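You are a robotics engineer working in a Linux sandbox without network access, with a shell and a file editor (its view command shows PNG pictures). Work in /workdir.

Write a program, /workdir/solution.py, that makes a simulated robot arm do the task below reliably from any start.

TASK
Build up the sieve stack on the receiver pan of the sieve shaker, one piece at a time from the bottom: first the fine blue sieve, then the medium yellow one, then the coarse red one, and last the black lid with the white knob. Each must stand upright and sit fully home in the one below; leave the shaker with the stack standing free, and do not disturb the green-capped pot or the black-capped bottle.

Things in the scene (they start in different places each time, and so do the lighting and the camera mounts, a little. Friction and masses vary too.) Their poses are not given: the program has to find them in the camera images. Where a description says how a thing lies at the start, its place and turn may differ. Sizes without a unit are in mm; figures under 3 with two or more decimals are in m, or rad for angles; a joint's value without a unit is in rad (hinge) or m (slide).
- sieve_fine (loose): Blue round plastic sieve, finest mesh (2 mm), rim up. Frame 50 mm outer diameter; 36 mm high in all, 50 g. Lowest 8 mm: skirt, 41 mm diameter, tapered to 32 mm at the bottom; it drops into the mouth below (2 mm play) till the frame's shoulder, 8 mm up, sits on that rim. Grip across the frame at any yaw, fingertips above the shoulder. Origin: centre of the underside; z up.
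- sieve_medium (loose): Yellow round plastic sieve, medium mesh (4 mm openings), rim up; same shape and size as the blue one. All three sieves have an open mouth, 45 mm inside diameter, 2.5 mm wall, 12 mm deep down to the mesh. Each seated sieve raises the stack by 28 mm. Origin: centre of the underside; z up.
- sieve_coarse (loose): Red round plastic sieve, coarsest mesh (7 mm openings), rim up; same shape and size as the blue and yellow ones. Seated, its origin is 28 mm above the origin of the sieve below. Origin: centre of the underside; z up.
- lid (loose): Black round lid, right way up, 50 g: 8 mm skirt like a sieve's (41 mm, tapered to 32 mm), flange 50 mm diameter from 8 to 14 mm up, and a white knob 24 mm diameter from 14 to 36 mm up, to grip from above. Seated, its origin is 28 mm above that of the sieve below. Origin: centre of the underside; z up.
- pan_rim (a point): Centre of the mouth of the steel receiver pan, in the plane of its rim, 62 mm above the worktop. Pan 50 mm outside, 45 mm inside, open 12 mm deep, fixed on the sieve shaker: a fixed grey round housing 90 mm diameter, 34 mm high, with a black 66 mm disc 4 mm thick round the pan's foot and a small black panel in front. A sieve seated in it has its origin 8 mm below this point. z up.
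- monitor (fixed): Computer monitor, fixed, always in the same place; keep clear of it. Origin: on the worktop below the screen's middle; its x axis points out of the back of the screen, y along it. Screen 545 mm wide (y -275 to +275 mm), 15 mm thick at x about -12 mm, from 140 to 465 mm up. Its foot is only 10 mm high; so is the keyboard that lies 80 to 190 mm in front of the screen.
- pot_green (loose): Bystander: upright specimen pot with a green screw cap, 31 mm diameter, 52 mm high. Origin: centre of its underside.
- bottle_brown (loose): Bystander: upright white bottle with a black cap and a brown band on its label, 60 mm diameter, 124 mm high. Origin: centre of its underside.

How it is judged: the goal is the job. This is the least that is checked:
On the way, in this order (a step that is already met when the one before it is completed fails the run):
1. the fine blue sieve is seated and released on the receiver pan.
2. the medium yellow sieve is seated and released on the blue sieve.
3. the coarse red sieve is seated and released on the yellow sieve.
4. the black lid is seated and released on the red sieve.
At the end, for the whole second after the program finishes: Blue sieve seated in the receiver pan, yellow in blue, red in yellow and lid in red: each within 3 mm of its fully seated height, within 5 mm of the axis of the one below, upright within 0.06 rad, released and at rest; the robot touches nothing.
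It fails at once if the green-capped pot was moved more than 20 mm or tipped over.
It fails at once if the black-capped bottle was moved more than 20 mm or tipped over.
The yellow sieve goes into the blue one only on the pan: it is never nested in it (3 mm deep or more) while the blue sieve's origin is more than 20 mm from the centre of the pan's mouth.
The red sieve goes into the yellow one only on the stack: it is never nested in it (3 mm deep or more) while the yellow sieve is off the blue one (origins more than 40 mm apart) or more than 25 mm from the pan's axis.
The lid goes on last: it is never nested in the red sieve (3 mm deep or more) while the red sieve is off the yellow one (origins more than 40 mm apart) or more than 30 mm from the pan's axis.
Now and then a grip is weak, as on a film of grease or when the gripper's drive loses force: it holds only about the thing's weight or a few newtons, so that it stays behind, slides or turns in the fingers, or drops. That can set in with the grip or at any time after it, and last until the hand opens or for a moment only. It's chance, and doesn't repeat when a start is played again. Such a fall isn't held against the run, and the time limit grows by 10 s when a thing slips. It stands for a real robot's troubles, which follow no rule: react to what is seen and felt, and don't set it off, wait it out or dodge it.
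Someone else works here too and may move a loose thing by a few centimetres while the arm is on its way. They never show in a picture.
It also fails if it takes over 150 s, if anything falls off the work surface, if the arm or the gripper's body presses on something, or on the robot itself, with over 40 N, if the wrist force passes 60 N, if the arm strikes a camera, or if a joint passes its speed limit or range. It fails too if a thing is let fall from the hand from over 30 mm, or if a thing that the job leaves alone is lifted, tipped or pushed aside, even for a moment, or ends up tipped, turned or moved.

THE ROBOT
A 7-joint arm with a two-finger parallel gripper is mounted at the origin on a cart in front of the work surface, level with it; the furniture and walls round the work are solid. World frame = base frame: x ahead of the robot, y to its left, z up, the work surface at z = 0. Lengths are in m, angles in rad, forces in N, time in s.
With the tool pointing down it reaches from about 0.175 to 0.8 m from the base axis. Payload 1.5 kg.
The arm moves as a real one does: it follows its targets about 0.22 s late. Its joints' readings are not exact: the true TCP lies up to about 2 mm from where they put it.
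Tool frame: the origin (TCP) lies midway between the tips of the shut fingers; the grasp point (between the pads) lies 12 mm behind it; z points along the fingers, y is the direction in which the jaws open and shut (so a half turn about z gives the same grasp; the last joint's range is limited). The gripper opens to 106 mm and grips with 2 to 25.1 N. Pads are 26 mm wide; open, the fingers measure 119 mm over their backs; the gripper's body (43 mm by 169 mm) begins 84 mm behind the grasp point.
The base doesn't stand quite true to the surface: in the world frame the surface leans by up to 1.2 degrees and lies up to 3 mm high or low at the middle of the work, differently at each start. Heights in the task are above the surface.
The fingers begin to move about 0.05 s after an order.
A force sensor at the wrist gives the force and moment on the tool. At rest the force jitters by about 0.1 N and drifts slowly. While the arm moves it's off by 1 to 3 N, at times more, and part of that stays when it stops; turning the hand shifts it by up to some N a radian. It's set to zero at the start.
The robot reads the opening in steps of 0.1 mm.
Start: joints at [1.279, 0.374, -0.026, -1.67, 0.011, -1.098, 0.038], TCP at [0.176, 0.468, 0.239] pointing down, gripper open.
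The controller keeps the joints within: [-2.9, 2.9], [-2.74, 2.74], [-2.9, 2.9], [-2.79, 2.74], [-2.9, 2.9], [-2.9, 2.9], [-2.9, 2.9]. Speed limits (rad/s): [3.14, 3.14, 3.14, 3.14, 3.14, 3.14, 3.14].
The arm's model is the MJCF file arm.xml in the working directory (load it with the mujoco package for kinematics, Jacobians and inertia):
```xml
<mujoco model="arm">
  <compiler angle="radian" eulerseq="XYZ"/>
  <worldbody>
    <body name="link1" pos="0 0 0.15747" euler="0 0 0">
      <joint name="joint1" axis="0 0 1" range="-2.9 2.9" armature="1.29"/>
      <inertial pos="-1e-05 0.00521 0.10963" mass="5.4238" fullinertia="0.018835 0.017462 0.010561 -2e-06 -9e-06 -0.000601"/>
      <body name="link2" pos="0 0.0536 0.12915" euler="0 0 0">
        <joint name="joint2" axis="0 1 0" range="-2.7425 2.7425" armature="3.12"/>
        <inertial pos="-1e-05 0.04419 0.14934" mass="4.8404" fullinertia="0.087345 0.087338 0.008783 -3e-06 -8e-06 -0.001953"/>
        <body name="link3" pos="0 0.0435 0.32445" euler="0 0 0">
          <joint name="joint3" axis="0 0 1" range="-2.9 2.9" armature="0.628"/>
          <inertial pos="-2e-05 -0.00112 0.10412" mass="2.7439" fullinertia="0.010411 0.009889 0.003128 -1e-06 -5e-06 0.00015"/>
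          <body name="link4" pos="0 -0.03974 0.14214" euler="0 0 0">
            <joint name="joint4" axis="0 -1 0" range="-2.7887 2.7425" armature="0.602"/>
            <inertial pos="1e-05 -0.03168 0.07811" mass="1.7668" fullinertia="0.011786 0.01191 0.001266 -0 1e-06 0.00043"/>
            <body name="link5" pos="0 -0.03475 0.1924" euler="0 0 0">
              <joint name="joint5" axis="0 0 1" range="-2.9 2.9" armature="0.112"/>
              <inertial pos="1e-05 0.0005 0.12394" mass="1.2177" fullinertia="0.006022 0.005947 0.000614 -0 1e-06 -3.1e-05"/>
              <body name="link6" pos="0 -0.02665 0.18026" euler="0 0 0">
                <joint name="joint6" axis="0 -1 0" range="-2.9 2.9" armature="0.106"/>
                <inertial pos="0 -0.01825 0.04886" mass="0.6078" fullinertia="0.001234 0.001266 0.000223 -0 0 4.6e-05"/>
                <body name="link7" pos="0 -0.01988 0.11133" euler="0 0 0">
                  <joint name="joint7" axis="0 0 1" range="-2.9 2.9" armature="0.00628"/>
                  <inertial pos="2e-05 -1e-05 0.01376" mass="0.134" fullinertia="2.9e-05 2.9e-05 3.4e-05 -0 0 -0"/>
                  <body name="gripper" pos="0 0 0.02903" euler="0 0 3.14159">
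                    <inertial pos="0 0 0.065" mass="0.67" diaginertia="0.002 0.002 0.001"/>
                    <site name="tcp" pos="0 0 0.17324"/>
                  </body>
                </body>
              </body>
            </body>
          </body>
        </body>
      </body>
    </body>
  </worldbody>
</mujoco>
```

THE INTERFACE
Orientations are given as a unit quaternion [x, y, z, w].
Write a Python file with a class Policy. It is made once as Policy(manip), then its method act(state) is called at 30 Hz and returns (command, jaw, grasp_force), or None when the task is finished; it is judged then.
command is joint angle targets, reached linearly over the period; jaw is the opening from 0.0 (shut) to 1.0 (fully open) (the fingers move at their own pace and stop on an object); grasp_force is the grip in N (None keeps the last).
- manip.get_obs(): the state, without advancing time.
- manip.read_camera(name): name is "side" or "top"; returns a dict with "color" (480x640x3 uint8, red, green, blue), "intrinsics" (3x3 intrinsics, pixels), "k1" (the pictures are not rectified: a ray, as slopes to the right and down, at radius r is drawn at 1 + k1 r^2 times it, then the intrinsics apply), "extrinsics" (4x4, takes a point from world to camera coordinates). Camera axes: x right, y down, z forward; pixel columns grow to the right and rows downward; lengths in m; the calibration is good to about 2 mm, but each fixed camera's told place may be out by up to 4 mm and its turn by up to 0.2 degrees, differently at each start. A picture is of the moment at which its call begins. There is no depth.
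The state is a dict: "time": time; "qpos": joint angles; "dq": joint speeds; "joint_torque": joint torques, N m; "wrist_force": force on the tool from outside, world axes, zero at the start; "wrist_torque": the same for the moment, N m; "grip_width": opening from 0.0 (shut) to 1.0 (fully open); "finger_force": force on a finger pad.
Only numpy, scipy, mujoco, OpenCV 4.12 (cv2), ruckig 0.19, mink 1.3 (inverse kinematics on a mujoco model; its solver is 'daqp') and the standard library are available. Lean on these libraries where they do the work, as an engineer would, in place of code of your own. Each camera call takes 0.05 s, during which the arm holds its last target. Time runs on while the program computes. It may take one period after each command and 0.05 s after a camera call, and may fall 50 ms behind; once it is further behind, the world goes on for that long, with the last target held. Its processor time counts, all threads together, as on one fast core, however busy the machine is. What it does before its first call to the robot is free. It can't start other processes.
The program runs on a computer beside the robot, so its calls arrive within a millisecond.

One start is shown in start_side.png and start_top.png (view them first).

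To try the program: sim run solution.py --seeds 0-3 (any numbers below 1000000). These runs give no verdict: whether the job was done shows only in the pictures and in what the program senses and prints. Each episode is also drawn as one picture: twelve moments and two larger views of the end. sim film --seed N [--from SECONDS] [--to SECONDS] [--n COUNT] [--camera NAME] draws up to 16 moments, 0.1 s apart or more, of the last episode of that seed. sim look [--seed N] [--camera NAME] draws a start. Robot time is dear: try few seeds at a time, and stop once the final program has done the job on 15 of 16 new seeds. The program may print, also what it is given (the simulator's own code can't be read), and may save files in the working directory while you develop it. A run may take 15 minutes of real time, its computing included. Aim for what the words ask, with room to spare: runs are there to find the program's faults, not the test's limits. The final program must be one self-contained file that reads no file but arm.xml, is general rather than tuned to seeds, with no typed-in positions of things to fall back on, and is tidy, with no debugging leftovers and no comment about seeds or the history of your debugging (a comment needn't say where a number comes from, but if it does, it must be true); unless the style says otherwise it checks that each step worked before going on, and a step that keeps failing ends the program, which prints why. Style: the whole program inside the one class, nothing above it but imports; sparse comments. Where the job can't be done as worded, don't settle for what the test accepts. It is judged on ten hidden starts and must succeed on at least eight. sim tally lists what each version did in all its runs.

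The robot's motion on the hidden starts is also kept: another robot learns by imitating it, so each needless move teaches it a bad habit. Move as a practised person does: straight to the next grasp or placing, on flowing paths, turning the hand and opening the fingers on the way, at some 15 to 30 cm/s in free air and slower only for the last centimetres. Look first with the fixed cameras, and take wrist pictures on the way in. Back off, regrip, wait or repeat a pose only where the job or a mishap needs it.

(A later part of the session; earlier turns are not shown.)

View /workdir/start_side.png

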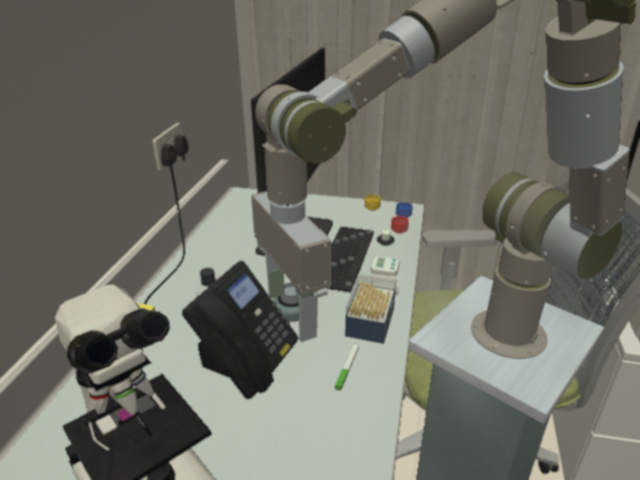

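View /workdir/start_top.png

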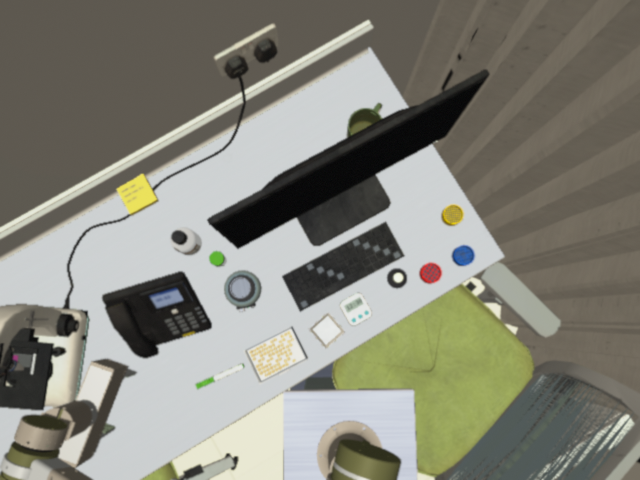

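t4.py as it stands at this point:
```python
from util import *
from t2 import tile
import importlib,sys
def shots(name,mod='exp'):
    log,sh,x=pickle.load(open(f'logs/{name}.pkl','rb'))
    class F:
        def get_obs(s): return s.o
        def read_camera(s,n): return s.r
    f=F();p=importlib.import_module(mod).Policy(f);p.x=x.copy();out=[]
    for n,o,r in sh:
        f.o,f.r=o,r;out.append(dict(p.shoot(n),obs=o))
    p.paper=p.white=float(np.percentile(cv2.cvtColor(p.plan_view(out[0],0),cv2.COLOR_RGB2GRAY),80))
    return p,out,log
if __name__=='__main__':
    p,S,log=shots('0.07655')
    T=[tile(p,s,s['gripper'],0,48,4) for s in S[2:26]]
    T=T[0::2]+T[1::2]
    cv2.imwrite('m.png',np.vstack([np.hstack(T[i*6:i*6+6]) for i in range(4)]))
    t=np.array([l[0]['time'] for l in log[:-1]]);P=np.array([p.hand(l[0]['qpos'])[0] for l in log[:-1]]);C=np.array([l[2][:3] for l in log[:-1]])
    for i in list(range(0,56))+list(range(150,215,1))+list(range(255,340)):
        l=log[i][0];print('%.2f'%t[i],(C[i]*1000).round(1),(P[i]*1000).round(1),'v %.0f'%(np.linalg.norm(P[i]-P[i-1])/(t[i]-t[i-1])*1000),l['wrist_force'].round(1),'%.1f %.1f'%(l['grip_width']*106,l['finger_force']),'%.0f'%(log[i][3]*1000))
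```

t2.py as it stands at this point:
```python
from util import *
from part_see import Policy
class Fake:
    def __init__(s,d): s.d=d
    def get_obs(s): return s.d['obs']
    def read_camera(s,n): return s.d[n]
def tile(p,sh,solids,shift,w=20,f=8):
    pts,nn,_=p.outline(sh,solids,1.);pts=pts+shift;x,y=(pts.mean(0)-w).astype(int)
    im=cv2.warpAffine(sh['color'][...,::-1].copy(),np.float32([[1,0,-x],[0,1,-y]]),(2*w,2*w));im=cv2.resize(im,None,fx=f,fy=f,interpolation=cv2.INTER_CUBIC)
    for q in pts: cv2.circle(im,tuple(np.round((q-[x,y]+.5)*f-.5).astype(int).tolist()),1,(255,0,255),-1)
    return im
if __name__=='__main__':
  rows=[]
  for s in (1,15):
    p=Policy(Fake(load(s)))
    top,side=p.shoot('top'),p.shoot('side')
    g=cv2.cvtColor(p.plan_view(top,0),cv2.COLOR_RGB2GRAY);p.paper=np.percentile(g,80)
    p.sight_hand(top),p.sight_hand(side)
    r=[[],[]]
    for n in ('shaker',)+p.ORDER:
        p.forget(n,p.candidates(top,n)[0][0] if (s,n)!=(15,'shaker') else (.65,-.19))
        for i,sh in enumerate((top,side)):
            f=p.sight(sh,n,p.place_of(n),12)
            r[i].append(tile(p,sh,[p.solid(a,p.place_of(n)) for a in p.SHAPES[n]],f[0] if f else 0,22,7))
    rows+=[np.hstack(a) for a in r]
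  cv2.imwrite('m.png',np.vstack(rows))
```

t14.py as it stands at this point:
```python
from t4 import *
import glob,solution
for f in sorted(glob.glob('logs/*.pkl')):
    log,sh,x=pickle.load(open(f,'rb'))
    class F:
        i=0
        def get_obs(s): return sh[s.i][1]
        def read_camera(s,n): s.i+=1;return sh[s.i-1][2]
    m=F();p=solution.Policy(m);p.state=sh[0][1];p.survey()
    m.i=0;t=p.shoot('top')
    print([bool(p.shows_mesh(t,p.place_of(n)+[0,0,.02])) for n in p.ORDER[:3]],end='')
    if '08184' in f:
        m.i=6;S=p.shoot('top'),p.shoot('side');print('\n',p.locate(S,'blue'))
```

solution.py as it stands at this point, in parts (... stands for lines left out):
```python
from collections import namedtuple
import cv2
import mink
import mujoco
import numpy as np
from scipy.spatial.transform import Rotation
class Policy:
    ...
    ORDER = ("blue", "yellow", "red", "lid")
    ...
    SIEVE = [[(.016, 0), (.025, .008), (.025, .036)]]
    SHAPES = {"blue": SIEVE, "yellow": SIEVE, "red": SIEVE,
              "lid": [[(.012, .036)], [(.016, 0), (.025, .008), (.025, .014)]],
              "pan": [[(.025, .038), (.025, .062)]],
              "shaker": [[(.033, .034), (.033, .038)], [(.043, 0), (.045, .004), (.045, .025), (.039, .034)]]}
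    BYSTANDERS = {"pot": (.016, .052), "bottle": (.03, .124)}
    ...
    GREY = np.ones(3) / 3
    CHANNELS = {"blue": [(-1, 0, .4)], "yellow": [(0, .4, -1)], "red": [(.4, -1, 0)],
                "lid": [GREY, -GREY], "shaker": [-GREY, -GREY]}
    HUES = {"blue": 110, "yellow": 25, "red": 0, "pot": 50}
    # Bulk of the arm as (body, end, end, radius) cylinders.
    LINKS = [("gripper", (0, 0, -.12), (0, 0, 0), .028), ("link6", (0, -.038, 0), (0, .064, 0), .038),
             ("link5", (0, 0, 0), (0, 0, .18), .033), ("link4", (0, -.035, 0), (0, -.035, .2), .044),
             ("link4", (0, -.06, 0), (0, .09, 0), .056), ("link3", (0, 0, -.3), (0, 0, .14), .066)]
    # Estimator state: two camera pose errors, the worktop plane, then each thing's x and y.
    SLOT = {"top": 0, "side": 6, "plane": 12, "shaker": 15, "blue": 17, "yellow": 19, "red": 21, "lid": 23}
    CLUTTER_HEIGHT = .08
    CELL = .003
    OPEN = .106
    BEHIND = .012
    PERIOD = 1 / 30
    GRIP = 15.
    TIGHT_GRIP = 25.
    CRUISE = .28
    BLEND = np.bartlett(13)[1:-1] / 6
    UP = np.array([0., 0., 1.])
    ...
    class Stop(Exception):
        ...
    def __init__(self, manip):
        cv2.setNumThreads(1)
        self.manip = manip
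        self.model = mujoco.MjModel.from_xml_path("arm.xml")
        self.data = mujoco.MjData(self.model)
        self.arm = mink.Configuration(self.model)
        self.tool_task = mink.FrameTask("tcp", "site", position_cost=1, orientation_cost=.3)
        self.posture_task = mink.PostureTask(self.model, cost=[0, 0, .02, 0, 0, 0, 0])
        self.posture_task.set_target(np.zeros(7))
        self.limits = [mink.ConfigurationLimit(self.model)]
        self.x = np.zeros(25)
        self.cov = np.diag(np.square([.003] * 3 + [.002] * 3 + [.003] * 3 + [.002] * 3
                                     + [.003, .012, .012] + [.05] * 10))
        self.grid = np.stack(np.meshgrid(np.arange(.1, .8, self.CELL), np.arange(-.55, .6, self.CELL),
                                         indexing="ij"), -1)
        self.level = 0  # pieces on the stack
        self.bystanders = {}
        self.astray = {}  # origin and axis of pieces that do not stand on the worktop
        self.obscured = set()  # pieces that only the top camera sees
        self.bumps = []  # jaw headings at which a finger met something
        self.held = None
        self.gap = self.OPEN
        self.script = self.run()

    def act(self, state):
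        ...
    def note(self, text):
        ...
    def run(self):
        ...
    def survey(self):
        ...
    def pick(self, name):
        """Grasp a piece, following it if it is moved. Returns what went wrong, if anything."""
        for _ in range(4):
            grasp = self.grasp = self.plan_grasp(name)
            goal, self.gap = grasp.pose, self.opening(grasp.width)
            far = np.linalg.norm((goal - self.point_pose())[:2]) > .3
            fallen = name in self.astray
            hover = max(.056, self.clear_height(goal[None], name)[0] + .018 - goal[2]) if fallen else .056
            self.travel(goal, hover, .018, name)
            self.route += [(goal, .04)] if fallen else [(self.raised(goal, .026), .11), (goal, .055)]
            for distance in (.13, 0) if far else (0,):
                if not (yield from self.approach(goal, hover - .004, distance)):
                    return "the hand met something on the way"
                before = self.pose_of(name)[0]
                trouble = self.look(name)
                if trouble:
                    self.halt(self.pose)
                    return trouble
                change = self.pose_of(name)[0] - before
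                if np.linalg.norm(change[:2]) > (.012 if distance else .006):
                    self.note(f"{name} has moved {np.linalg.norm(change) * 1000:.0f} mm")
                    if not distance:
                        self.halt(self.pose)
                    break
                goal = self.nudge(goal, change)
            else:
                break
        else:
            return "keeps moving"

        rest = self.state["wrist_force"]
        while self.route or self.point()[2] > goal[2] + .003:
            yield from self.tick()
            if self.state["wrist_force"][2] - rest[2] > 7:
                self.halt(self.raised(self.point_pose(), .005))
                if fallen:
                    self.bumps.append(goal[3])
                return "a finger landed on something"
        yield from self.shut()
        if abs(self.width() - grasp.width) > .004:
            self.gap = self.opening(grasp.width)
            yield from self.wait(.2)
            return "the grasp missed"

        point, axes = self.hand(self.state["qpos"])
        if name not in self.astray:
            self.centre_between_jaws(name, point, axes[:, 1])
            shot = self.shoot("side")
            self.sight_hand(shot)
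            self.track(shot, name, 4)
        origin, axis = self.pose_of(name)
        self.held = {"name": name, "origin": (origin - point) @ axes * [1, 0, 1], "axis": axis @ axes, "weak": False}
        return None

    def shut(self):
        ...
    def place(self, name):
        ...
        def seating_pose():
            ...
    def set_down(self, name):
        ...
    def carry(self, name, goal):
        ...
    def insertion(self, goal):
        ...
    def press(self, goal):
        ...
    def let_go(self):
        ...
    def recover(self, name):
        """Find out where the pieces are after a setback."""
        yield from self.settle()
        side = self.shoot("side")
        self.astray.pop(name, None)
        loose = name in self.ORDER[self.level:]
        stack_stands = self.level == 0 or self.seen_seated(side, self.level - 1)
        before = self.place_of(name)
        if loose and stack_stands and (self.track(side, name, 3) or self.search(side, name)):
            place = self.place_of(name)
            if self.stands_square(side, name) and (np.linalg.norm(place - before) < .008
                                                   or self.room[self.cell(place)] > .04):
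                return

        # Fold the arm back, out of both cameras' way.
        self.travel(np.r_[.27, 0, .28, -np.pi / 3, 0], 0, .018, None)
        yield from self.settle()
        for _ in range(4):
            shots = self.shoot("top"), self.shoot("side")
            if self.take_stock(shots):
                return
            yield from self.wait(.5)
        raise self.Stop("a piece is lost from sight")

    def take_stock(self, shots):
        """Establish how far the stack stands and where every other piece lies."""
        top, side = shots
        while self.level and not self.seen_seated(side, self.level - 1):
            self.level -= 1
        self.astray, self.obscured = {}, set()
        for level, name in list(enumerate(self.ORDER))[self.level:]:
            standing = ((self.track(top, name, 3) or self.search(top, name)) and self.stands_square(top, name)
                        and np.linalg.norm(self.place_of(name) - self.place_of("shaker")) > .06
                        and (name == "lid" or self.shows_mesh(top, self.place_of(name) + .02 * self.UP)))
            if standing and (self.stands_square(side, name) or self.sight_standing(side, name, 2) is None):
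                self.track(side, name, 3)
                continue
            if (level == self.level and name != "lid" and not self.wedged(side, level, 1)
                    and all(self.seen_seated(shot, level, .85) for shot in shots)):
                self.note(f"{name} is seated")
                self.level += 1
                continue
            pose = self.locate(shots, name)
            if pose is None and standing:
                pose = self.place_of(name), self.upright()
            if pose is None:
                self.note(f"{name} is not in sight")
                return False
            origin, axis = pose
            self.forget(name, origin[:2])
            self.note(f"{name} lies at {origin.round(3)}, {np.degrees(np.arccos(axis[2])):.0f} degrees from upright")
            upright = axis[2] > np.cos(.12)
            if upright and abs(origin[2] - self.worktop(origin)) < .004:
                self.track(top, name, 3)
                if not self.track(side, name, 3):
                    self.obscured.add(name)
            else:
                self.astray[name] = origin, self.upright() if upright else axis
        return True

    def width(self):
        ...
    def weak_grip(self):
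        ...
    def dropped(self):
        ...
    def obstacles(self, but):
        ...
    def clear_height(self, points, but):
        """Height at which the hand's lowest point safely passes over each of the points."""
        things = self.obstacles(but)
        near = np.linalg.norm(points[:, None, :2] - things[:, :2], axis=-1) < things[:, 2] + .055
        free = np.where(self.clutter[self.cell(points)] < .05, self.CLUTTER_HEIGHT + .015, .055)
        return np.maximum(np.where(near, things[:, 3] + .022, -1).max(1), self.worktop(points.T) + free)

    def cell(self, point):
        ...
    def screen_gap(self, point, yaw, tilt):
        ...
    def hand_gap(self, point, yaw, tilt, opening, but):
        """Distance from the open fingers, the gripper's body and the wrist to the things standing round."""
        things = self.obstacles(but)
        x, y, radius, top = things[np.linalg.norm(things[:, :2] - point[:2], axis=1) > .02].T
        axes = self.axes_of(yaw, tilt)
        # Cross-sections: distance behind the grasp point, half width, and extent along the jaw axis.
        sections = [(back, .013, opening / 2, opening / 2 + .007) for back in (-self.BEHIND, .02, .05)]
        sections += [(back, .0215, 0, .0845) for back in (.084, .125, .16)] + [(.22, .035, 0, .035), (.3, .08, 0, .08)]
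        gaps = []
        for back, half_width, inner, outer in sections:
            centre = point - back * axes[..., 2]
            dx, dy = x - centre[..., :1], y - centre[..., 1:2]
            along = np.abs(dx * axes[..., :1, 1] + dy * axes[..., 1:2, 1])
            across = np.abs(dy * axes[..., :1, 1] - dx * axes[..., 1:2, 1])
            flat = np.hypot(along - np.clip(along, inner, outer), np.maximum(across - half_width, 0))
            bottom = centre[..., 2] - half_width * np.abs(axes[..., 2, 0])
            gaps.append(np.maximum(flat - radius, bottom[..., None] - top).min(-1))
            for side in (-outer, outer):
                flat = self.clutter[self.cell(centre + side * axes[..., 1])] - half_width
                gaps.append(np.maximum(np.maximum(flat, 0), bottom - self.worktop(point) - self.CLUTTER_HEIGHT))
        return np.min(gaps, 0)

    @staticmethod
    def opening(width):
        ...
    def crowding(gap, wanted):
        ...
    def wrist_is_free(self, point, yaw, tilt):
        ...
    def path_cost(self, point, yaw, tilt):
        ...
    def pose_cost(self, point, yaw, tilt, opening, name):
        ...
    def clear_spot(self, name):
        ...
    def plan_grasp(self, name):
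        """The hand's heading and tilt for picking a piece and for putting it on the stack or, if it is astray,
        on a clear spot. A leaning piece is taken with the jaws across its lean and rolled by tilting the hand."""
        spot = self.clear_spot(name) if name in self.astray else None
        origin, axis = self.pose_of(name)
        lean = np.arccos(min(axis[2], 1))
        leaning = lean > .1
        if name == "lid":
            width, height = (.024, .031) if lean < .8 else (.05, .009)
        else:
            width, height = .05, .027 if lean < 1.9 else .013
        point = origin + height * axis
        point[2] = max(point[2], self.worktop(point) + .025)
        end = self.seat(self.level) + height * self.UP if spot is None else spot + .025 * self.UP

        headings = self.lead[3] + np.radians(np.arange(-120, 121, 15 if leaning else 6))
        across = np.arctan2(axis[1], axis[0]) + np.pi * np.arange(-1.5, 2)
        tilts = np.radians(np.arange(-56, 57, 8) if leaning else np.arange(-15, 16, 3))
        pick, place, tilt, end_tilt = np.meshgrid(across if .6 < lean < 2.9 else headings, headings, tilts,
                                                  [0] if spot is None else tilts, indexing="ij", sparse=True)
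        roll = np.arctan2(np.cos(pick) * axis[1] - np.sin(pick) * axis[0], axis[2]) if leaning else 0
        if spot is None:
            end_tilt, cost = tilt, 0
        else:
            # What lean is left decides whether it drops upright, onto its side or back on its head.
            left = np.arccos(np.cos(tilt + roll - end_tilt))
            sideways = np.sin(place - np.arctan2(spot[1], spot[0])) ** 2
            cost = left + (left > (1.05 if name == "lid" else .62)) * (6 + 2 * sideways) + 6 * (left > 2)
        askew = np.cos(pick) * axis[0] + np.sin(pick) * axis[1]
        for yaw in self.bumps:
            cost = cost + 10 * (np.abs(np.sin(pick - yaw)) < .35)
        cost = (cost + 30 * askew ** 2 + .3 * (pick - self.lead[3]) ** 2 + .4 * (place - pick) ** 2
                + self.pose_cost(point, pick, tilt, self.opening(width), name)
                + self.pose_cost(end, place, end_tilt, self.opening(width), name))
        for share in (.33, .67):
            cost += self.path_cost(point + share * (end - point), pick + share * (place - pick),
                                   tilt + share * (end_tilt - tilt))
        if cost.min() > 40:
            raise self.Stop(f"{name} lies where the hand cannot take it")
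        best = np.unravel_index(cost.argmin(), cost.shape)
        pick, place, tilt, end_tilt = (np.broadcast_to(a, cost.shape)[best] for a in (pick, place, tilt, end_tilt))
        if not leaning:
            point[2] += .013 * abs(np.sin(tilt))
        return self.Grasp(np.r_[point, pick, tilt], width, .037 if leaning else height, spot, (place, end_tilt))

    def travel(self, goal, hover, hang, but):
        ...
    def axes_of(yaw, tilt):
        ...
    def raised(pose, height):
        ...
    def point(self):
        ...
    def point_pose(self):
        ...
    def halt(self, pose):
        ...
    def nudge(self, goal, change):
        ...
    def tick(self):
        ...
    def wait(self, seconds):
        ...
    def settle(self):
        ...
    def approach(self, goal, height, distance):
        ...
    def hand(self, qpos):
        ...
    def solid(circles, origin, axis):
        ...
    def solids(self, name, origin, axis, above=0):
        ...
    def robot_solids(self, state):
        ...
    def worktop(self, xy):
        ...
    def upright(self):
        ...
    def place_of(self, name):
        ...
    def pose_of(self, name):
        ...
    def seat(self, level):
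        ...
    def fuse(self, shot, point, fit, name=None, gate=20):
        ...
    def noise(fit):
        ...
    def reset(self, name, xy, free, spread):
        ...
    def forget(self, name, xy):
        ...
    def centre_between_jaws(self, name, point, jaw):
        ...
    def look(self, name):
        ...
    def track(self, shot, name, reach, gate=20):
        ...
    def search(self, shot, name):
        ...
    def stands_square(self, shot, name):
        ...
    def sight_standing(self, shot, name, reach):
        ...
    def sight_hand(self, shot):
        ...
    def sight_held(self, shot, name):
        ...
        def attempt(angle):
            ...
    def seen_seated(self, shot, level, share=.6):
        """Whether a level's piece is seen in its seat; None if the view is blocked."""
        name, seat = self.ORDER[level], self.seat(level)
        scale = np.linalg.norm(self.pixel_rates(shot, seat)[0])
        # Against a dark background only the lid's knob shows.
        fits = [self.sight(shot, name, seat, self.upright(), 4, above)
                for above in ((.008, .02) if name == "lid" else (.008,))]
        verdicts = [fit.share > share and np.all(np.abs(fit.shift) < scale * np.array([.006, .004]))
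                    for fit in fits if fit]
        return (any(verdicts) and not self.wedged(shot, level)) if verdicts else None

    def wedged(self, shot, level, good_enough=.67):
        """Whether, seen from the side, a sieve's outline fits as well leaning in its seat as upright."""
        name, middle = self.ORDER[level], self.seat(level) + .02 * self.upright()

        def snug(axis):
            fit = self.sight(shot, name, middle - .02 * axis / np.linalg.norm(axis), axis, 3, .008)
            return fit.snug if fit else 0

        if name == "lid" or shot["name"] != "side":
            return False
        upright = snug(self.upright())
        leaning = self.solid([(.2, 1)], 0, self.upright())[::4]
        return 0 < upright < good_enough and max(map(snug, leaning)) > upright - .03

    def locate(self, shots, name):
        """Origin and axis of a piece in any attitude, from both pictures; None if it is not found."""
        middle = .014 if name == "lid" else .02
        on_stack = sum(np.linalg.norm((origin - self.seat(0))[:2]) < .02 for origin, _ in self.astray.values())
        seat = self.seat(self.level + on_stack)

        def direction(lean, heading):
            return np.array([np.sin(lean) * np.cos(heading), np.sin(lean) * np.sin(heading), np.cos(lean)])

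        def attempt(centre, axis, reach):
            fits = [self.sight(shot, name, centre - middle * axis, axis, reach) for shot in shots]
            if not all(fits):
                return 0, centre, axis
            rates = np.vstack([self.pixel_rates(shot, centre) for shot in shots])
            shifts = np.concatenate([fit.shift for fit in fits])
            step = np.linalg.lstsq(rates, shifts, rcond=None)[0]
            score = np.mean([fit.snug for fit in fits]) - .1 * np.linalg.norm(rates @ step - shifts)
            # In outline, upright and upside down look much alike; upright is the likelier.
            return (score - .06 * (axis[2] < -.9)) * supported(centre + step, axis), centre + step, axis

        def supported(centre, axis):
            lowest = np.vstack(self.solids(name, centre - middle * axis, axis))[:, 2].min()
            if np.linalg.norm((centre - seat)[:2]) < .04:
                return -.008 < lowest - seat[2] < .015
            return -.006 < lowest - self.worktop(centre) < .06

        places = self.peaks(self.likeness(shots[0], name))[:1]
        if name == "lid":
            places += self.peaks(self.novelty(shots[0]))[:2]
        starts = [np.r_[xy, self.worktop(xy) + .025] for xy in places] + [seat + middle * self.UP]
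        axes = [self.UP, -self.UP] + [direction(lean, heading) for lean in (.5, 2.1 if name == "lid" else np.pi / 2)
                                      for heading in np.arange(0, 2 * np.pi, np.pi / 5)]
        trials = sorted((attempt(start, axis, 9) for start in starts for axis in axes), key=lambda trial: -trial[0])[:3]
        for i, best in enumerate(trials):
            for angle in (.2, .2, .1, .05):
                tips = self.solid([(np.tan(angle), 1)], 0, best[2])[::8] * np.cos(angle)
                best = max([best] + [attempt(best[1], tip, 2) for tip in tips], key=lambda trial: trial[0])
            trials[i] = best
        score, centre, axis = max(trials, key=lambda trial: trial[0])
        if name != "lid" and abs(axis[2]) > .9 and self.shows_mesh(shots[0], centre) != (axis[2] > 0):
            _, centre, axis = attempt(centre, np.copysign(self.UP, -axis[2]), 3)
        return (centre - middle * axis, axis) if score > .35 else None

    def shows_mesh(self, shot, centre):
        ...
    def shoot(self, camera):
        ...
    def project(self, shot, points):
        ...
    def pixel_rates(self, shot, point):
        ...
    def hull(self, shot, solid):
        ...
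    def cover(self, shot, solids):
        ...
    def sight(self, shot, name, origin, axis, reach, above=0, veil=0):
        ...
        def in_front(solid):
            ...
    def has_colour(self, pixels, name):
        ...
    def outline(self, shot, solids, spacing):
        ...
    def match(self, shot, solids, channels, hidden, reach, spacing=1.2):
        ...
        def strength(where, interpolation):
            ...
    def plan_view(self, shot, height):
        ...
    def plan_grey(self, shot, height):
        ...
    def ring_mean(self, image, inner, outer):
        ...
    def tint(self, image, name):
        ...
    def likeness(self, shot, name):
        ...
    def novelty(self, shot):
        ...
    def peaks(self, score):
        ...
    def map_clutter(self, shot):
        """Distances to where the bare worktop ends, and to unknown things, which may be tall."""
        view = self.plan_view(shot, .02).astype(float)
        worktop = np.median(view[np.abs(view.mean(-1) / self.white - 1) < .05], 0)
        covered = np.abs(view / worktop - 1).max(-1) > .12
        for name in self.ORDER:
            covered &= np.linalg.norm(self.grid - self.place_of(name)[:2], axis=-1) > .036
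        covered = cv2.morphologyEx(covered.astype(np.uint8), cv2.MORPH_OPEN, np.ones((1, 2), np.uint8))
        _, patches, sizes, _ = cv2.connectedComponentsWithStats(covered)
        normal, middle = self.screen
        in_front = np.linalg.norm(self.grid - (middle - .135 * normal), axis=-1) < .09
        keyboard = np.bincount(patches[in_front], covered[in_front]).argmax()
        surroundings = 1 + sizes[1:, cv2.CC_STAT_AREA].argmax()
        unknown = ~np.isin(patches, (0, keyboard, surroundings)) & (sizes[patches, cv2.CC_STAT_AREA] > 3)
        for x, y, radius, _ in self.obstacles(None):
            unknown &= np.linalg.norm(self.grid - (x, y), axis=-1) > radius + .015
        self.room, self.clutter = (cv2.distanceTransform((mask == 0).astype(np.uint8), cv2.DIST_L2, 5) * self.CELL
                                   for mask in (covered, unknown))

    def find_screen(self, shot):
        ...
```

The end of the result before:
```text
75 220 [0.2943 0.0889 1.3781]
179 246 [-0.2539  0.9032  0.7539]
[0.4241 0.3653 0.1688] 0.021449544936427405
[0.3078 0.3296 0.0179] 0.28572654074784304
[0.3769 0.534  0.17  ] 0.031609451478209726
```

```bash
cd /workdir && cp solution.py sol_v14.py && python - <<'E'
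s=open('solution.py').read()
def rep(a,b):
    global s
    assert s.count(a)==1,(s.count(a),a)
    s=s.replace(a,b)
rep('''    CLUTTER_HEIGHT = .08
''','''    CLUTTER_HEIGHT = .08
    BULKY_HEIGHT = .18
''')
rep('''                if fallen:
                    self.bumps.append(goal[3])
                return "a finger landed on something"
''','''                self.bumps.append(goal[3])
                return "the hand landed on something"
''')
rep("jaw headings at which a finger met something","jaw headings at which the hand met something")
rep('''        free = np.where(self.clutter[self.cell(points)] < .05, self.CLUTTER_HEIGHT + .015, .055)
''','''        clutter, bulky = self.clutter[self.cell(points)], self.bulky[self.cell(points)]
        free = np.select([bulky < .035, bulky < .095, clutter < .05],
                         [self.BULKY_HEIGHT, self.BULKY_HEIGHT - .085, self.CLUTTER_HEIGHT + .015], .055)
''')
rep('''                gaps.append(np.maximum(np.maximum(flat, 0), bottom - self.worktop(point) - self.CLUTTER_HEIGHT))
''','''                gaps.append(np.maximum(np.maximum(flat, 0), bottom - self.worktop(point) - self.CLUTTER_HEIGHT))
            for side in np.linspace(-outer, outer, 5) if inner == 0 else ():
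                flat = self.bulky[self.cell(centre + side * axes[..., 1])] - half_width
                gaps.append(np.maximum(np.maximum(flat, -.005), bottom - self.worktop(point) - self.BULKY_HEIGHT))
''')
rep('''        """Distances to where the bare worktop ends, and to unknown things, which may be tall."""''',
'''        """Distances to where the bare worktop ends, to unknown things, and to the bulky ones among them."""''')
rep('''        self.room, self.clutter = (cv2.distanceTransform((mask == 0).astype(np.uint8), cv2.DIST_L2, 5) * self.CELL
                                   for mask in (covered, unknown))
''','''        # The higher a part is, the nearer to the camera's axis it stands than it appears to.
        bulky = unknown & (sizes[patches, cv2.CC_STAT_AREA] * self.CELL ** 2 > .02)
        eye, outwards = shot["eye"], self.grid - shot["eye"][:2]
        bulky = np.any([bulky[self.cell(eye[:2] + outwards * (eye[2] - .02) / (eye[2] - height))]
                        for height in (.02, .1, self.BULKY_HEIGHT)], 0)
        self.room, self.clutter, self.bulky = (
            cv2.distanceTransform((mask == 0).astype(np.uint8), cv2.DIST_L2, 5) * self.CELL
            for mask in (covered, unknown, bulky))
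''')
rep('''        return (any(verdicts) and not self.wedged(shot, level)) if verdicts else None
''','''        return any(verdicts) if verdicts else None
''')
rep('''        """Whether, seen from the side, a sieve's outline fits as well leaning in its seat as upright."""''',
'''        """Whether, in a clear side view, a sieve's outline fits better leaning in its seat than upright."""''')
rep('if name == "lid" or shot["name"] != "side":','if name == "lid":')
rep('''        return 0 < upright < good_enough and max(map(snug, leaning)) > upright - .03
''','''        return 0 < upright < good_enough and max(map(snug, leaning)) > upright - .01
''')
rep('''        stack_stands = self.level == 0 or self.seen_seated(side, self.level - 1)
        before = self.place_of(name)
        if loose and stack_stands and (''','''        before = self.place_of(name)
        if loose and self.stack_stands(side) and (''')
rep('''        while self.level and not self.seen_seated(side, self.level - 1):
''','''        while not self.stack_stands(side):
''')
rep('''    def wedged(self''','''    def stack_stands(self, side):
        top = self.level - 1
        return top < 0 or (self.seen_seated(side, top) and not self.wedged(side, top))

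    def wedged(self''')
open('solution.py','w').write(s)
E
awk 'length>120' solution.py; sed -n 1,20p t5.py
cat > t18.py <<'E'
from t4 import *
import glob,solution,sol_v14,time
T=[]
for f in sorted(glob.glob('logs/*.pkl')):
    log,sh,x=pickle.load(open(f,'rb'))
    class F:
        i=0
        def get_obs(s): return sh[s.i][1]
        def read_camera(s,n): s.i+=1;return sh[s.i-1][2]
    R=[]
    for mod in (sol_v14,solution):
        m=F();p=mod.Policy(m);p.state=sh[0][1];next(p.script);r=[];p.halt(np.r_[p.hand(sh[0][1]['qpos'])[0],p.lead[3:]])
        for i,n in enumerate(p.ORDER):
            p.level=i;t=time.process_time();g=p.plan_grasp(n);t=time.process_time()-t;p.halt(np.r_[p.seat(i),g.end_angles]);r.append((g.pose,g.end_angles,p.hand_gap(g.pose[:3],*g.pose[3:],.076,n),t))
        R.append(r)
    print(f,'phone %.3f'%p.bulky[p.cell(np.array([.42,.37]))],'shaker %.3f'%p.bulky[p.cell(p.seat(0))],'%.0f/%.0f ms'%(R[0][1][3]*1e3,R[1][1][3]*1e3))
    for a,b in zip(*R):
        if p.bulky[p.cell(b[0])]<.12 or np.abs(a[0]-b[0]).max()>1e-3: print('    ',b[0][:2].round(3),'bulky %.3f'%p.bulky[p.cell(b[0])],a[0][3:].round(2),np.round(a[1],2),'->',b[0][3:].round(2),np.round(b[1],2),'gap %.3f'%b[2])
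    v=p.plan_view(p.first,.02)[...,::-1].copy();v[p.bulky==0,2]=255;T.append(v[::-1,::-1])
cv2.imwrite('m.png',np.vstack([np.hstack(T[i*4:i*4+4]) for i in range(5)]))
E
python t18.py
```

View /workdir/m.png

```text
from util import *
from t2 import Fake
from solution import Policy
import time
np.set_printoptions(legacy='1.25')
for s in range(16):
    d=load(s);p=Policy(Fake(d));p.state=d['obs'];print('==',s)
    pt,ax=p.hand(d['obs']['qpos']);p.halt(np.r_[pt,np.arctan2(ax[1,1],ax[0,1]),0]);t=time.time();p.survey();print(time.time()-t,p.screen,p.bystanders)
    for i,n in enumerate(p.ORDER):
        p.level=i;p.gap=.076;t=time.time();y,ti,py=(0,0,p.plan_grasp(n).end_angles[0]);p.lead[3]=py
    print(time.time()-t)
logs/0.04597.pkl phone 0.000 shaker 0.089 17/19 ms
     [ 0.481 -0.296] bulky 0.593 [-0.68  0.  ] [-0.89  0.  ] -> [-0.57  0.26] [-0.47  0.26] gap 0.021
     [ 0.401 -0.18 ] bulky 0.498 [-0.89  0.  ] [-0.89  0.  ] -> [-0.68  0.  ] [-0.88  0.  ] gap 0.057
     [ 0.567 -0.283] bulky 0.564 [-0.89  0.  ] [-0.89  0.  ] -> [-0.88  0.  ] [-0.88  0.  ] gap 0.039
     [ 0.542 -0.176] bulky 0.461 [-0.89  0.  ] [-0.89  0.  ] -> [-0.88  0.  ] [-0.88  0.  ] gap 0.121
logs/0.04658.pkl phone 0.000 shaker 0.500 17/18 ms
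     [0.391 0.215] bulky 0.105 [-0.89  0.  ] [-0.89  0.  ] -> [-0.57  0.  ] [-0.68  0.  ] gap 0.018
logs/0.04854.pkl phone 0.000 shaker 0.074 18/19 ms
     [ 0.402 -0.197] bulky 0.512 [-1.1  0. ] [-1.  0.] -> [-1.1   0.16] [-0.26  0.16] gap 0.017
     [ 0.477 -0.312] bulky 0.611 [-0.79  0.  ] [-0.79  0.  ] -> [-0.47  0.21] [-0.37  0.21] gap 0.040
logs/0.05815.pkl phone 0.000 shaker 0.495 17/19 ms
     [0.419 0.281] bulky 0.066 [-1.1  0.1] [-0.99  0.1 ] -> [-1.1  0.1] [-0.99  0.1 ] gap -0.005
logs/0.05863.pkl phone 0.000 shaker 0.463 17/19 ms
     [0.398 0.219] bulky 0.107 [-0.68  0.16] [-0.89  0.16] -> [-0.58  0.16] [-0.79  0.16] gap 0.024
logs/0.06341.pkl phone 0.000 shaker 0.530 18/19 ms
     [0.426 0.237] bulky 0.107 [-0.99  0.05] [-0.99  0.05] -> [-0.78  0.16] [-0.89  0.16] gap 0.009
     [ 0.424 -0.16 ] bulky 0.481 [-0.99  0.  ] [-0.99  0.  ] -> [-0.89  0.  ] [-0.89  0.  ] gap 0.035
logs/0.06791.pkl phone 0.000 shaker 0.062 17/19 ms
     [ 0.405 -0.183] bulky 0.503 [-0.68  0.  ] [-0.78  0.  ] -> [-0.57  0.  ] [-0.47  0.  ] gap 0.038
     [ 0.602 -0.247] bulky 0.518 [-0.78  0.  ] [-0.78  0.  ] -> [-0.57  0.  ] [-0.47  0.  ] gap 0.030
     [ 0.502 -0.231] bulky 0.524 [-0.68  0.  ] [-0.78  0.  ] -> [-0.68  0.  ] [-0.78  0.  ] gap 0.018
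     [ 0.519 -0.312] bulky 0.600 [-0.78  0.  ] [-0.78  0.  ] -> [-0.78  0.  ] [-0.78  0.  ] gap 0.209
logs/0.06810.pkl phone 0.000 shaker 0.493 17/19 ms
     [0.351 0.236] bulky 0.072 [-0.88  0.  ] [-0.88  0.  ] -> [-0.46  0.  ] [-0.67  0.  ] gap 0.017
logs/0.06980.pkl phone 0.000 shaker 0.075 18/19 ms
     [ 0.491 -0.343] bulky 0.639 [-0.68  0.  ] [-0.78  0.  ] -> [-0.46  0.16] [-0.36  0.16] gap 0.063
     [ 0.412 -0.138] bulky 0.459 [-0.78  0.  ] [-0.78  0.  ] -> [-0.46  0.16] [-0.36  0.16] gap 0.035
     [ 0.633 -0.212] bulky 0.479 [-0.89  0.1 ] [-0.89  0.1 ] -> [-0.78  0.1 ] [-0.78  0.1 ] gap 0.114
     [ 0.423 -0.228] bulky 0.551 [-0.89  0.  ] [-0.89  0.  ] -> [-0.78  0.  ] [-0.78  0.  ] gap 0.101
logs/0.07290.pkl phone 0.000 shaker 0.047 17/19 ms
     [ 0.503 -0.324] bulky 0.614 [-0.68  0.  ] [-0.78  0.  ] -> [-0.36  0.  ] [-0.04  0.  ] gap 0.036
     [ 0.554 -0.197] bulky 0.475 [-0.78  0.  ] [-0.78  0.  ] -> [-0.25  0.  ] [-0.04  0.  ] gap 0.035
     [ 0.433 -0.158] bulky 0.478 [-0.47  0.  ] [-0.57  0.  ] -> [-0.46  0.  ] [-0.57  0.  ] gap 0.021
     [ 0.46  -0.235] bulky 0.545 [-0.68  0.  ] [-0.78  0.  ] -> [-0.67  0.  ] [-0.78  0.  ] gap 0.120
logs/0.07372.pkl phone 0.000 shaker 0.067 18/20 ms
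     [ 0.397 -0.154] bulky 0.466 [-0.89  0.  ] [-0.89  0.  ] -> [-0.47  0.  ] [-0.37  0.  ] gap 0.040
     [ 0.624 -0.221] bulky 0.487 [-0.79  0.1 ] [-0.79  0.1 ] -> [-0.58  0.1 ] [-0.68  0.1 ] gap 0.100
logs/0.07428.pkl phone 0.000 shaker 0.482 18/19 ms
     [0.377 0.203] bulky 0.111 [-0.89  0.1 ] [-0.89  0.1 ] -> [-0.89  0.1 ] [-0.89  0.1 ] gap 0.018
logs/0.07552.pkl phone 0.000 shaker 0.059 18/20 ms
     [ 0.408 -0.172] bulky 0.490 [-0.57  0.  ] [-0.68  0.  ] -> [-0.46  0.16] [-0.25  0.16] gap 0.019
     [ 0.479 -0.229] bulky 0.531 [-0.78  0.  ] [-0.78  0.  ] -> [-0.57  0.  ] [-0.67  0.  ] gap 0.038
     [ 0.568 -0.182] bulky 0.460 [-0.78  0.  ] [-0.78  0.  ] -> [-0.78  0.  ] [-0.78  0.  ] gap 0.050
     [ 0.566 -0.294] bulky 0.574 [-0.78  0.  ] [-0.78  0.  ] -> [-0.78  0.  ] [-0.78  0.  ] gap 0.218
logs/0.07580.pkl phone 0.000 shaker 0.450 18/20 ms
     [0.366 0.273] bulky 0.044 [-0.57  0.16] [-0.89  0.16] -> [-0.15  0.21] [-0.89  0.21] gap 0.013
logs/0.07655.pkl phone 0.000 shaker 0.470 18/19 ms
     [0.39  0.206] bulky 0.114 [-0.89  0.  ] [-0.89  0.  ] -> [-0.68  0.  ] [-0.78  0.  ] gap 0.020
logs/0.07853.pkl phone 0.000 shaker 0.478 18/19 ms
     [0.41  0.211] bulky 0.116 [-0.88  0.05] [-0.88  0.05] -> [-0.78  0.05] [-0.78  0.05] gap 0.020
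logs/0.08063.pkl phone 0.000 shaker 0.482 18/19 ms
     [0.354 0.242] bulky 0.067 [-0.89  0.05] [-0.89  0.05] -> [-0.36  0.05] [-0.57  0.05] gap 0.020
     [ 0.523 -0.296] bulky 0.582 [-0.89  0.05] [-0.89  0.05] -> [-0.78  0.05] [-0.89  0.05] gap 0.057
logs/0.08184.pkl phone 0.000 shaker 0.085 18/20 ms
     [ 0.491 -0.296] bulky 0.589 [-1.31  0.  ] [-1.1  0. ] -> [0.17 0.  ] [-0.25  0.  ] gap 0.018
     [ 0.424 -0.253] bulky 0.574 [-0.89  0.  ] [-0.89  0.  ] -> [-0.46  0.  ] [-0.35  0.  ] gap 0.043
     [ 0.44  -0.172] bulky 0.496 [-0.89  0.  ] [-0.89  0.  ] -> [-0.67  0.  ] [-0.77  0.  ] gap 0.057
     [ 0.659 -0.204] bulky 0.466 [-0.89  0.21] [-0.89  0.21] -> [-0.77  0.21] [-0.77  0.21] gap 0.224
logs/0.08286.pkl phone 0.000 shaker 0.079 18/20 ms
     [ 0.417 -0.151] bulky 0.469 [-0.68  0.  ] [-0.78  0.  ] -> [-0.57  0.  ] [-0.47  0.  ] gap 0.035
     [ 0.467 -0.274] bulky 0.576 [-0.89  0.  ] [-0.89  0.  ] -> [-0.88  0.  ] [-0.47  0.  ] gap 0.017
     [ 0.548 -0.298] bulky 0.578 [-0.89  0.  ] [-0.89  0.  ] -> [-0.68  0.  ] [-0.78  0.  ] gap 0.028
     [ 0.548 -0.214] bulky 0.494 [-0.89  0.  ] [-0.89  0.  ] -> [-0.78  0.  ] [-0.78  0.  ] gap 0.145
logs/0.09862.pkl phone 0.000 shaker 0.524 18/20 ms
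     [0.414 0.254] bulky 0.086 [-0.9   0.05] [-0.9   0.05] -> [-0.47  0.21] [-0.68  0.21] gap 0.008
     [ 0.491 -0.341] bulky 0.638 [-0.27  0.  ] [-0.58  0.  ] -> [-0.26  0.  ] [-0.57  0.  ] gap 0.017
     [ 0.448 -0.274] bulky 0.588 [-0.79  0.  ] [-0.9  0. ] -> [-0.78  0.  ] [-0.88  0.  ] gap 0.018
     [ 0.417 -0.191] bulky 0.511 [-0.9  0. ] [-0.9  0. ] -> [-0.88  0.  ] [-0.88  0.  ] gap 0.054
```

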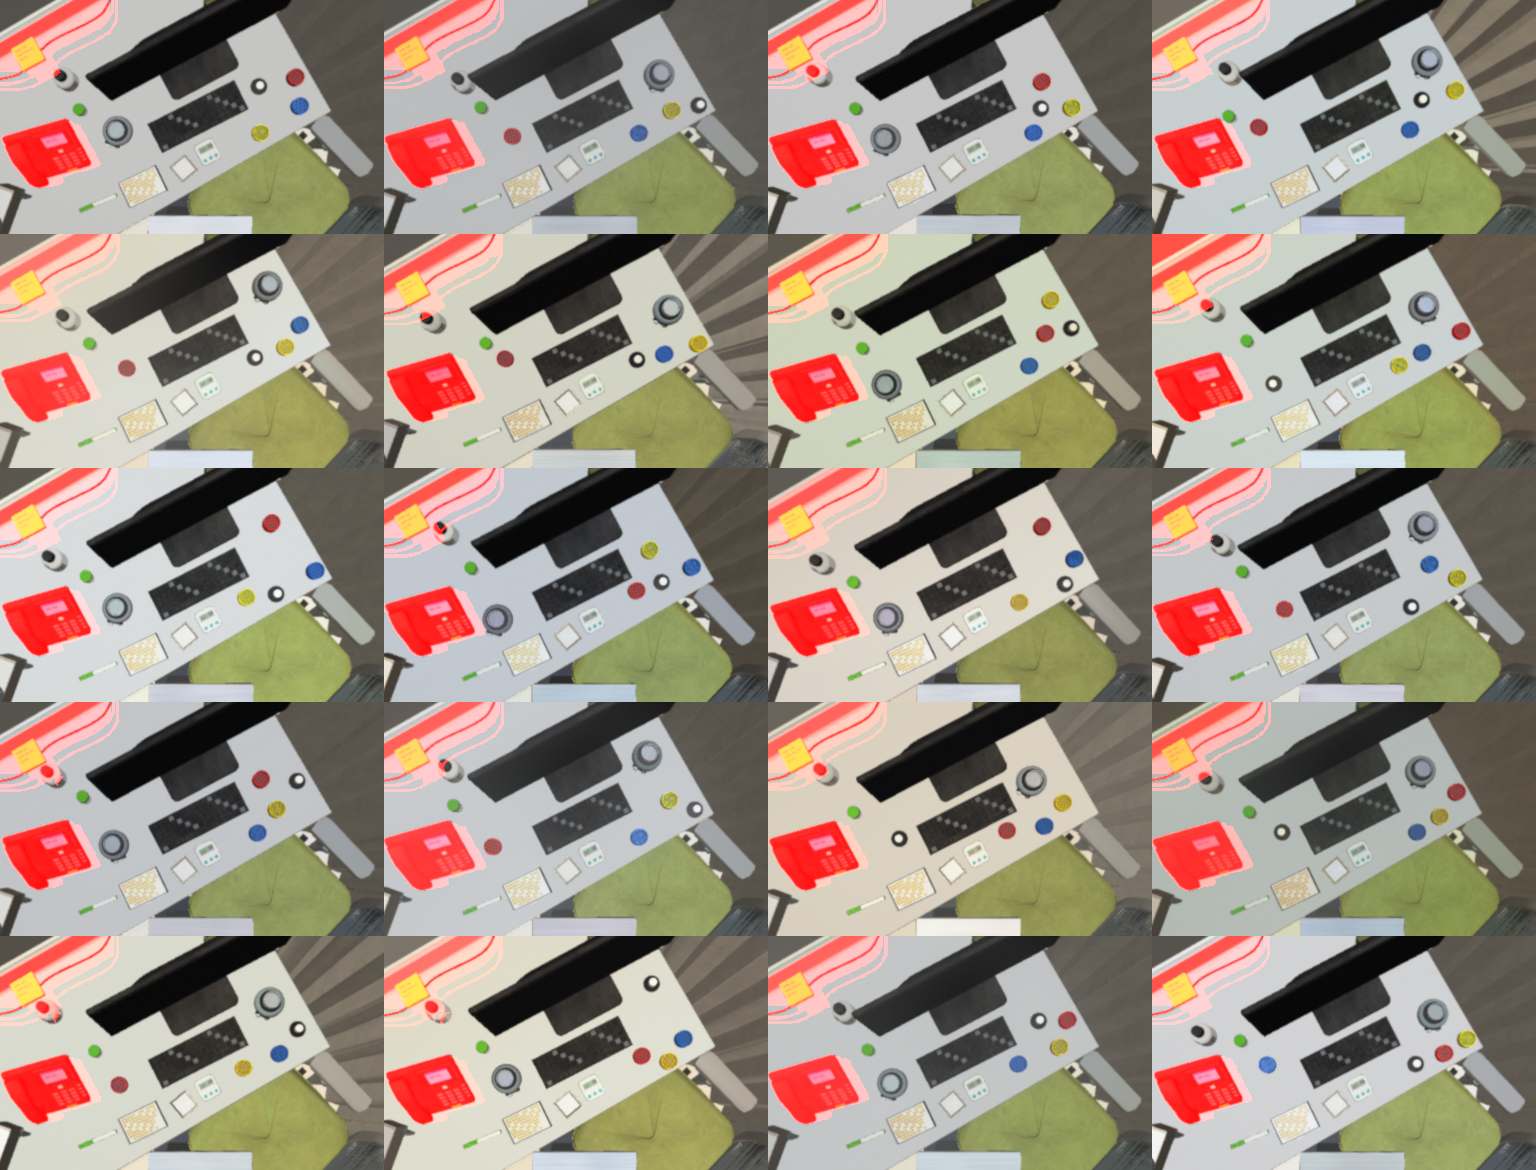

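```bash
cd /workdir && sed -i 's/np.arange(-15, 16, 3))/np.arange(-28, 29, 4))/; s/np.maximum(flat, -.005)/np.maximum(flat, -.01)/' solution.py && cat > t19.py <<'E'
from t4 import *
import glob,solution,time,sys
from t2 import Fake
# true phone, from triangulation, as a point cloud: box up to its sloping face and as full bounding box
A,B,C=np.array([.4241,.3653,.169]),np.array([.3078,.3296,.018]),np.array([.3769,.534,.17])
u,w=np.meshgrid(np.linspace(-.05,1.05,30),np.linspace(0,1,20));P=(B+u[...,None]*(A-B)+w[...,None]*(C-A)).reshape(-1,3);P[:,2]=np.minimum(P[:,2]+.008,.172)
P=np.vstack([P*[1,1,k] for k in np.linspace(0,1,14)])
def true_gap(p,pose,op=.076):
    ax=p.axes_of(*pose[3:]);q=(P-pose[:3])@ax;g=[]
    for lo,hi in(((-.0215,-.0845,-.161),(.0215,.0845,-.084)),((-.013,-op/2-.007,-.09),(.013,op/2+.007,.012))):
        g.append(np.linalg.norm(q-np.clip(q,lo,hi),axis=1).min())
    return min(g)
def fly(p):
    g=[];s=[]
    p.state=dict(p.state,time=0)
    while p.route or np.abs(p.pose-p.lead).max()>1e-6:
        list(p.tick());g.append(true_gap(p,p.pose));s.append(p.screen_gap(p.pose[:3],*p.pose[3:]))
        e=np.linalg.norm(p.hand(p.arm.q)[0]-p.pose[:3]);assert e<.01,e
    return min(g),min(s)
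def go(p,tag,names=None):
    out=[]
    for i,n in enumerate(p.ORDER):
        p.level=i;t=time.process_time();g=p.plan_grasp(n);t=time.process_time()-t
        p.travel(g.pose,.056,.018,n);p.route.append((g.pose,.1));a=fly(p)
        e=np.r_[p.seat(i)+[0,0,.027],g.end_angles];p.travel(e,.04,g.hang,n);p.route.append((e,.1));b=fly(p);p.route=[(p.raised(e,.055),.14)];fly(p)
        out.append((min(a[0],b[0]),min(a[1],b[1]),g.pose.round(2),np.round(g.end_angles,2),t))
    o=min(out,key=lambda o:o[0]);print(tag,'phone %.3f'%o[0],'screen %.3f'%min(o[1] for o in out),o[2],o[3],'tilts',[round(float(o[3][1]),2) for o in out],'%.0f ms'%(o[4]*1e3))
def start(f):
    log,sh,x=pickle.load(open(f,'rb'))
    class F:
        i=0
        def get_obs(s): return sh[s.i][1]
        def read_camera(s,n): s.i+=1;return sh[s.i-1][2]
    p=solution.Policy(F());p.state=sh[0][1];p.arm.update(p.state['qpos']);pt,ax=p.hand(p.state['qpos']);p.halt(np.r_[pt,np.arctan2(ax[1,1],ax[0,1]),0]);p.survey();return p
if __name__=='__main__':
    for f in sorted(glob.glob('logs/*.pkl')): go(start(f),f)
    for xy in((.42,.29),(.436,.273),(.39,.29),(.36,.28),(.44,.25),(.45,.29),(.34,.27),(.44,.31)):
        for n in('blue','red'):
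            p=start('logs/0.05815.pkl');p.x[p.SLOT['blue']:][:2]=p.x[p.SLOT['blue']:][:2]
            if n=='blue': p.x[21:23]=p.x[17:19]
            p.x[p.SLOT[n]:][:2]=xy
            try: go(p,(xy,n))
            except Exception as e: print(xy,n,repr(e))
E
python t19.py
```

```text
logs/0.04597.pkl phone 0.060 screen 0.016 [ 0.4  -0.18  0.03 -0.67  0.  ] [-0.88  0.  ] tilts [0.28, 0.0, 0.0, 0.0] 24 ms
logs/0.04658.pkl phone 0.074 screen 0.037 [ 0.39  0.22  0.03 -0.57  0.  ] [-0.67  0.  ] tilts [0.0, 0.0, 0.0, 0.0] 24 ms
logs/0.04854.pkl phone 0.063 screen 0.023 [ 0.4  -0.2   0.03 -1.09  0.14] [-0.36  0.14] tilts [0.14, 0.21, 0.0, 0.0] 26 ms
logs/0.05815.pkl phone 0.000 screen 0.022 [ 0.42  0.28  0.03 -1.09  0.07] [-0.99  0.07] tilts [0.07, 0.07, 0.07, 0.07] 24 ms
logs/0.05863.pkl phone 0.081 screen 0.021 [ 0.4   0.22  0.03 -0.57  0.14] [-0.99  0.14] tilts [0.14, 0.21, 0.14, 0.21] 24 ms
logs/0.06341.pkl phone 0.045 screen 0.017 [ 0.43  0.24  0.02 -0.78  0.14] [-0.88  0.14] tilts [0.0, 0.0, 0.14, 0.0] 26 ms
logs/0.06791.pkl phone 0.065 screen 0.036 [ 0.4  -0.18  0.03 -0.57  0.  ] [-0.46  0.  ] tilts [0.0, 0.0, 0.0, 0.0] 26 ms
logs/0.06810.pkl phone 0.062 screen 0.039 [ 0.35  0.24  0.03 -0.46  0.  ] [-0.67  0.  ] tilts [0.0, 0.0, 0.0, 0.0] 24 ms
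logs/0.06980.pkl phone 0.056 screen 0.025 [ 0.41 -0.14  0.03 -0.67  0.  ] [-0.78  0.  ] tilts [0.14, 0.0, 0.14, 0.0] 25 ms
logs/0.07290.pkl phone 0.066 screen 0.027 [ 0.5  -0.32  0.02 -0.36  0.  ] [-0.04  0.  ] tilts [0.0, 0.0, 0.0, 0.0] 25 ms
logs/0.07372.pkl phone 0.069 screen 0.023 [ 0.53 -0.32  0.03 -1.09  0.  ] [-0.36  0.  ] tilts [0.0, 0.0, 0.07, 0.0] 25 ms
logs/0.07428.pkl phone 0.098 screen 0.037 [ 0.38  0.2   0.03 -0.57  0.14] [-0.67  0.14] tilts [0.14, 0.14, 0.14, 0.14] 24 ms
logs/0.07552.pkl phone 0.048 screen 0.027 [ 0.48 -0.23  0.03 -0.57  0.  ] [-0.67  0.  ] tilts [0.21, 0.0, 0.0, 0.0] 24 ms
logs/0.07580.pkl phone 0.041 screen 0.017 [ 0.37  0.27  0.03 -0.04  0.28] [-0.88  0.28] tilts [0.21, 0.21, 0.28, 0.21] 24 ms
logs/0.07655.pkl phone 0.076 screen 0.040 [ 0.39  0.21  0.03 -0.67  0.  ] [-0.78  0.  ] tilts [0.0, 0.0, 0.0, 0.0] 24 ms
logs/0.07853.pkl phone 0.064 screen 0.022 [ 0.41  0.21  0.03 -0.88  0.07] [-0.88  0.07] tilts [0.0, 0.0, 0.0, 0.07] 23 ms
logs/0.08063.pkl phone 0.056 screen 0.037 [ 0.35  0.24  0.03 -0.46  0.07] [-0.67  0.07] tilts [0.07, 0.07, 0.07, 0.07] 24 ms
logs/0.08184.pkl phone 0.078 screen 0.025 [ 0.44 -0.17  0.03 -0.67  0.  ] [-0.78  0.  ] tilts [0.0, 0.0, 0.0, 0.21] 24 ms
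logs/0.08286.pkl phone 0.080 screen 0.053 [ 0.42 -0.15  0.02 -0.57  0.  ] [-0.46  0.  ] tilts [0.0, 0.0, 0.0, 0.0] 26 ms
logs/0.09862.pkl phone 0.054 screen 0.006 [ 0.41  0.25  0.03 -0.46  0.21] [-0.67  0.21] tilts [0.21, 0.0, 0.0, 0.0] 25 ms
((0.42, 0.29), 'blue') phone 0.000 screen 0.024 [ 0.42  0.29  0.03 -1.09  0.14] [-0.99  0.14] tilts [0.14, 0.07, 0.07, 0.07] 24 ms
((0.42, 0.29), 'red') phone 0.000 screen 0.024 [ 0.42  0.29  0.03 -1.09  0.14] [-0.99  0.14] tilts [0.07, 0.07, 0.14, 0.07] 24 ms
((0.436, 0.273), 'blue') phone 0.007 screen 0.018 [ 0.44  0.27  0.03 -1.09  0.14] [-0.99  0.14] tilts [0.14, 0.07, 0.07, 0.07] 25 ms
((0.436, 0.273), 'red') phone 0.007 screen 0.018 [ 0.44  0.27  0.03 -1.09  0.14] [-0.99  0.14] tilts [0.07, 0.07, 0.14, 0.07] 24 ms
((0.39, 0.29), 'blue') phone 0.035 screen -0.010 [0.39 0.29 0.03 0.06 0.42] [-0.88  0.42] tilts [0.42, 0.07, 0.07, 0.07] 25 ms
((0.39, 0.29), 'red') phone 0.035 screen -0.010 [0.39 0.29 0.03 0.06 0.42] [-0.88  0.42] tilts [0.07, 0.07, 0.42, 0.07] 23 ms
((0.36, 0.28), 'blue') phone 0.029 screen 0.022 [ 0.36  0.28  0.03 -0.15  0.21] [-0.46  0.21] tilts [0.21, 0.07, 0.07, 0.07] 24 ms
((0.36, 0.28), 'red') phone 0.029 screen 0.022 [ 0.36  0.28  0.03 -0.15  0.21] [-0.46  0.21] tilts [0.07, 0.07, 0.21, 0.07] 24 ms
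((0.44, 0.25), 'blue') phone 0.039 screen 0.008 [ 0.44  0.25  0.03 -0.78  0.21] [-0.88  0.21] tilts [0.21, 0.07, 0.07, 0.07] 25 ms
((0.44, 0.25), 'red') phone 0.039 screen 0.008 [ 0.44  0.25  0.03 -0.78  0.21] [-0.88  0.21] tilts [0.07, 0.07, 0.21, 0.07] 25 ms
((0.45, 0.29), 'blue') phone 0.000 screen 0.004 [ 0.45  0.29  0.03 -1.09  0.21] [-0.99  0.21] tilts [0.21, 0.07, 0.07, 0.07] 25 ms
((0.45, 0.29), 'red') phone 0.000 screen 0.004 [ 0.45  0.29  0.03 -1.09  0.21] [-0.99  0.21] tilts [0.07, 0.07, 0.21, 0.07] 25 ms
((0.34, 0.27), 'blue') phone 0.042 screen 0.033 [ 0.34  0.27  0.03 -0.04  0.07] [-0.36  0.07] tilts [0.07, 0.07, 0.07, 0.07] 26 ms
((0.34, 0.27), 'red') phone 0.042 screen 0.033 [ 0.34  0.27  0.03 -0.04  0.07] [-0.36  0.07] tilts [0.07, 0.07, 0.07, 0.07] 24 ms
((0.44, 0.31), 'blue') phone 0.000 screen 0.003 [ 0.44  0.31  0.03 -1.09  0.21] [-0.99  0.21] tilts [0.21, 0.07, 0.07, 0.07] 25 ms
((0.44, 0.31), 'red') phone 0.000 screen 0.003 [ 0.44  0.31  0.03 -1.09  0.21] [-0.99  0.21] tilts [0.07, 0.07, 0.21, 0.07] 23 ms
```

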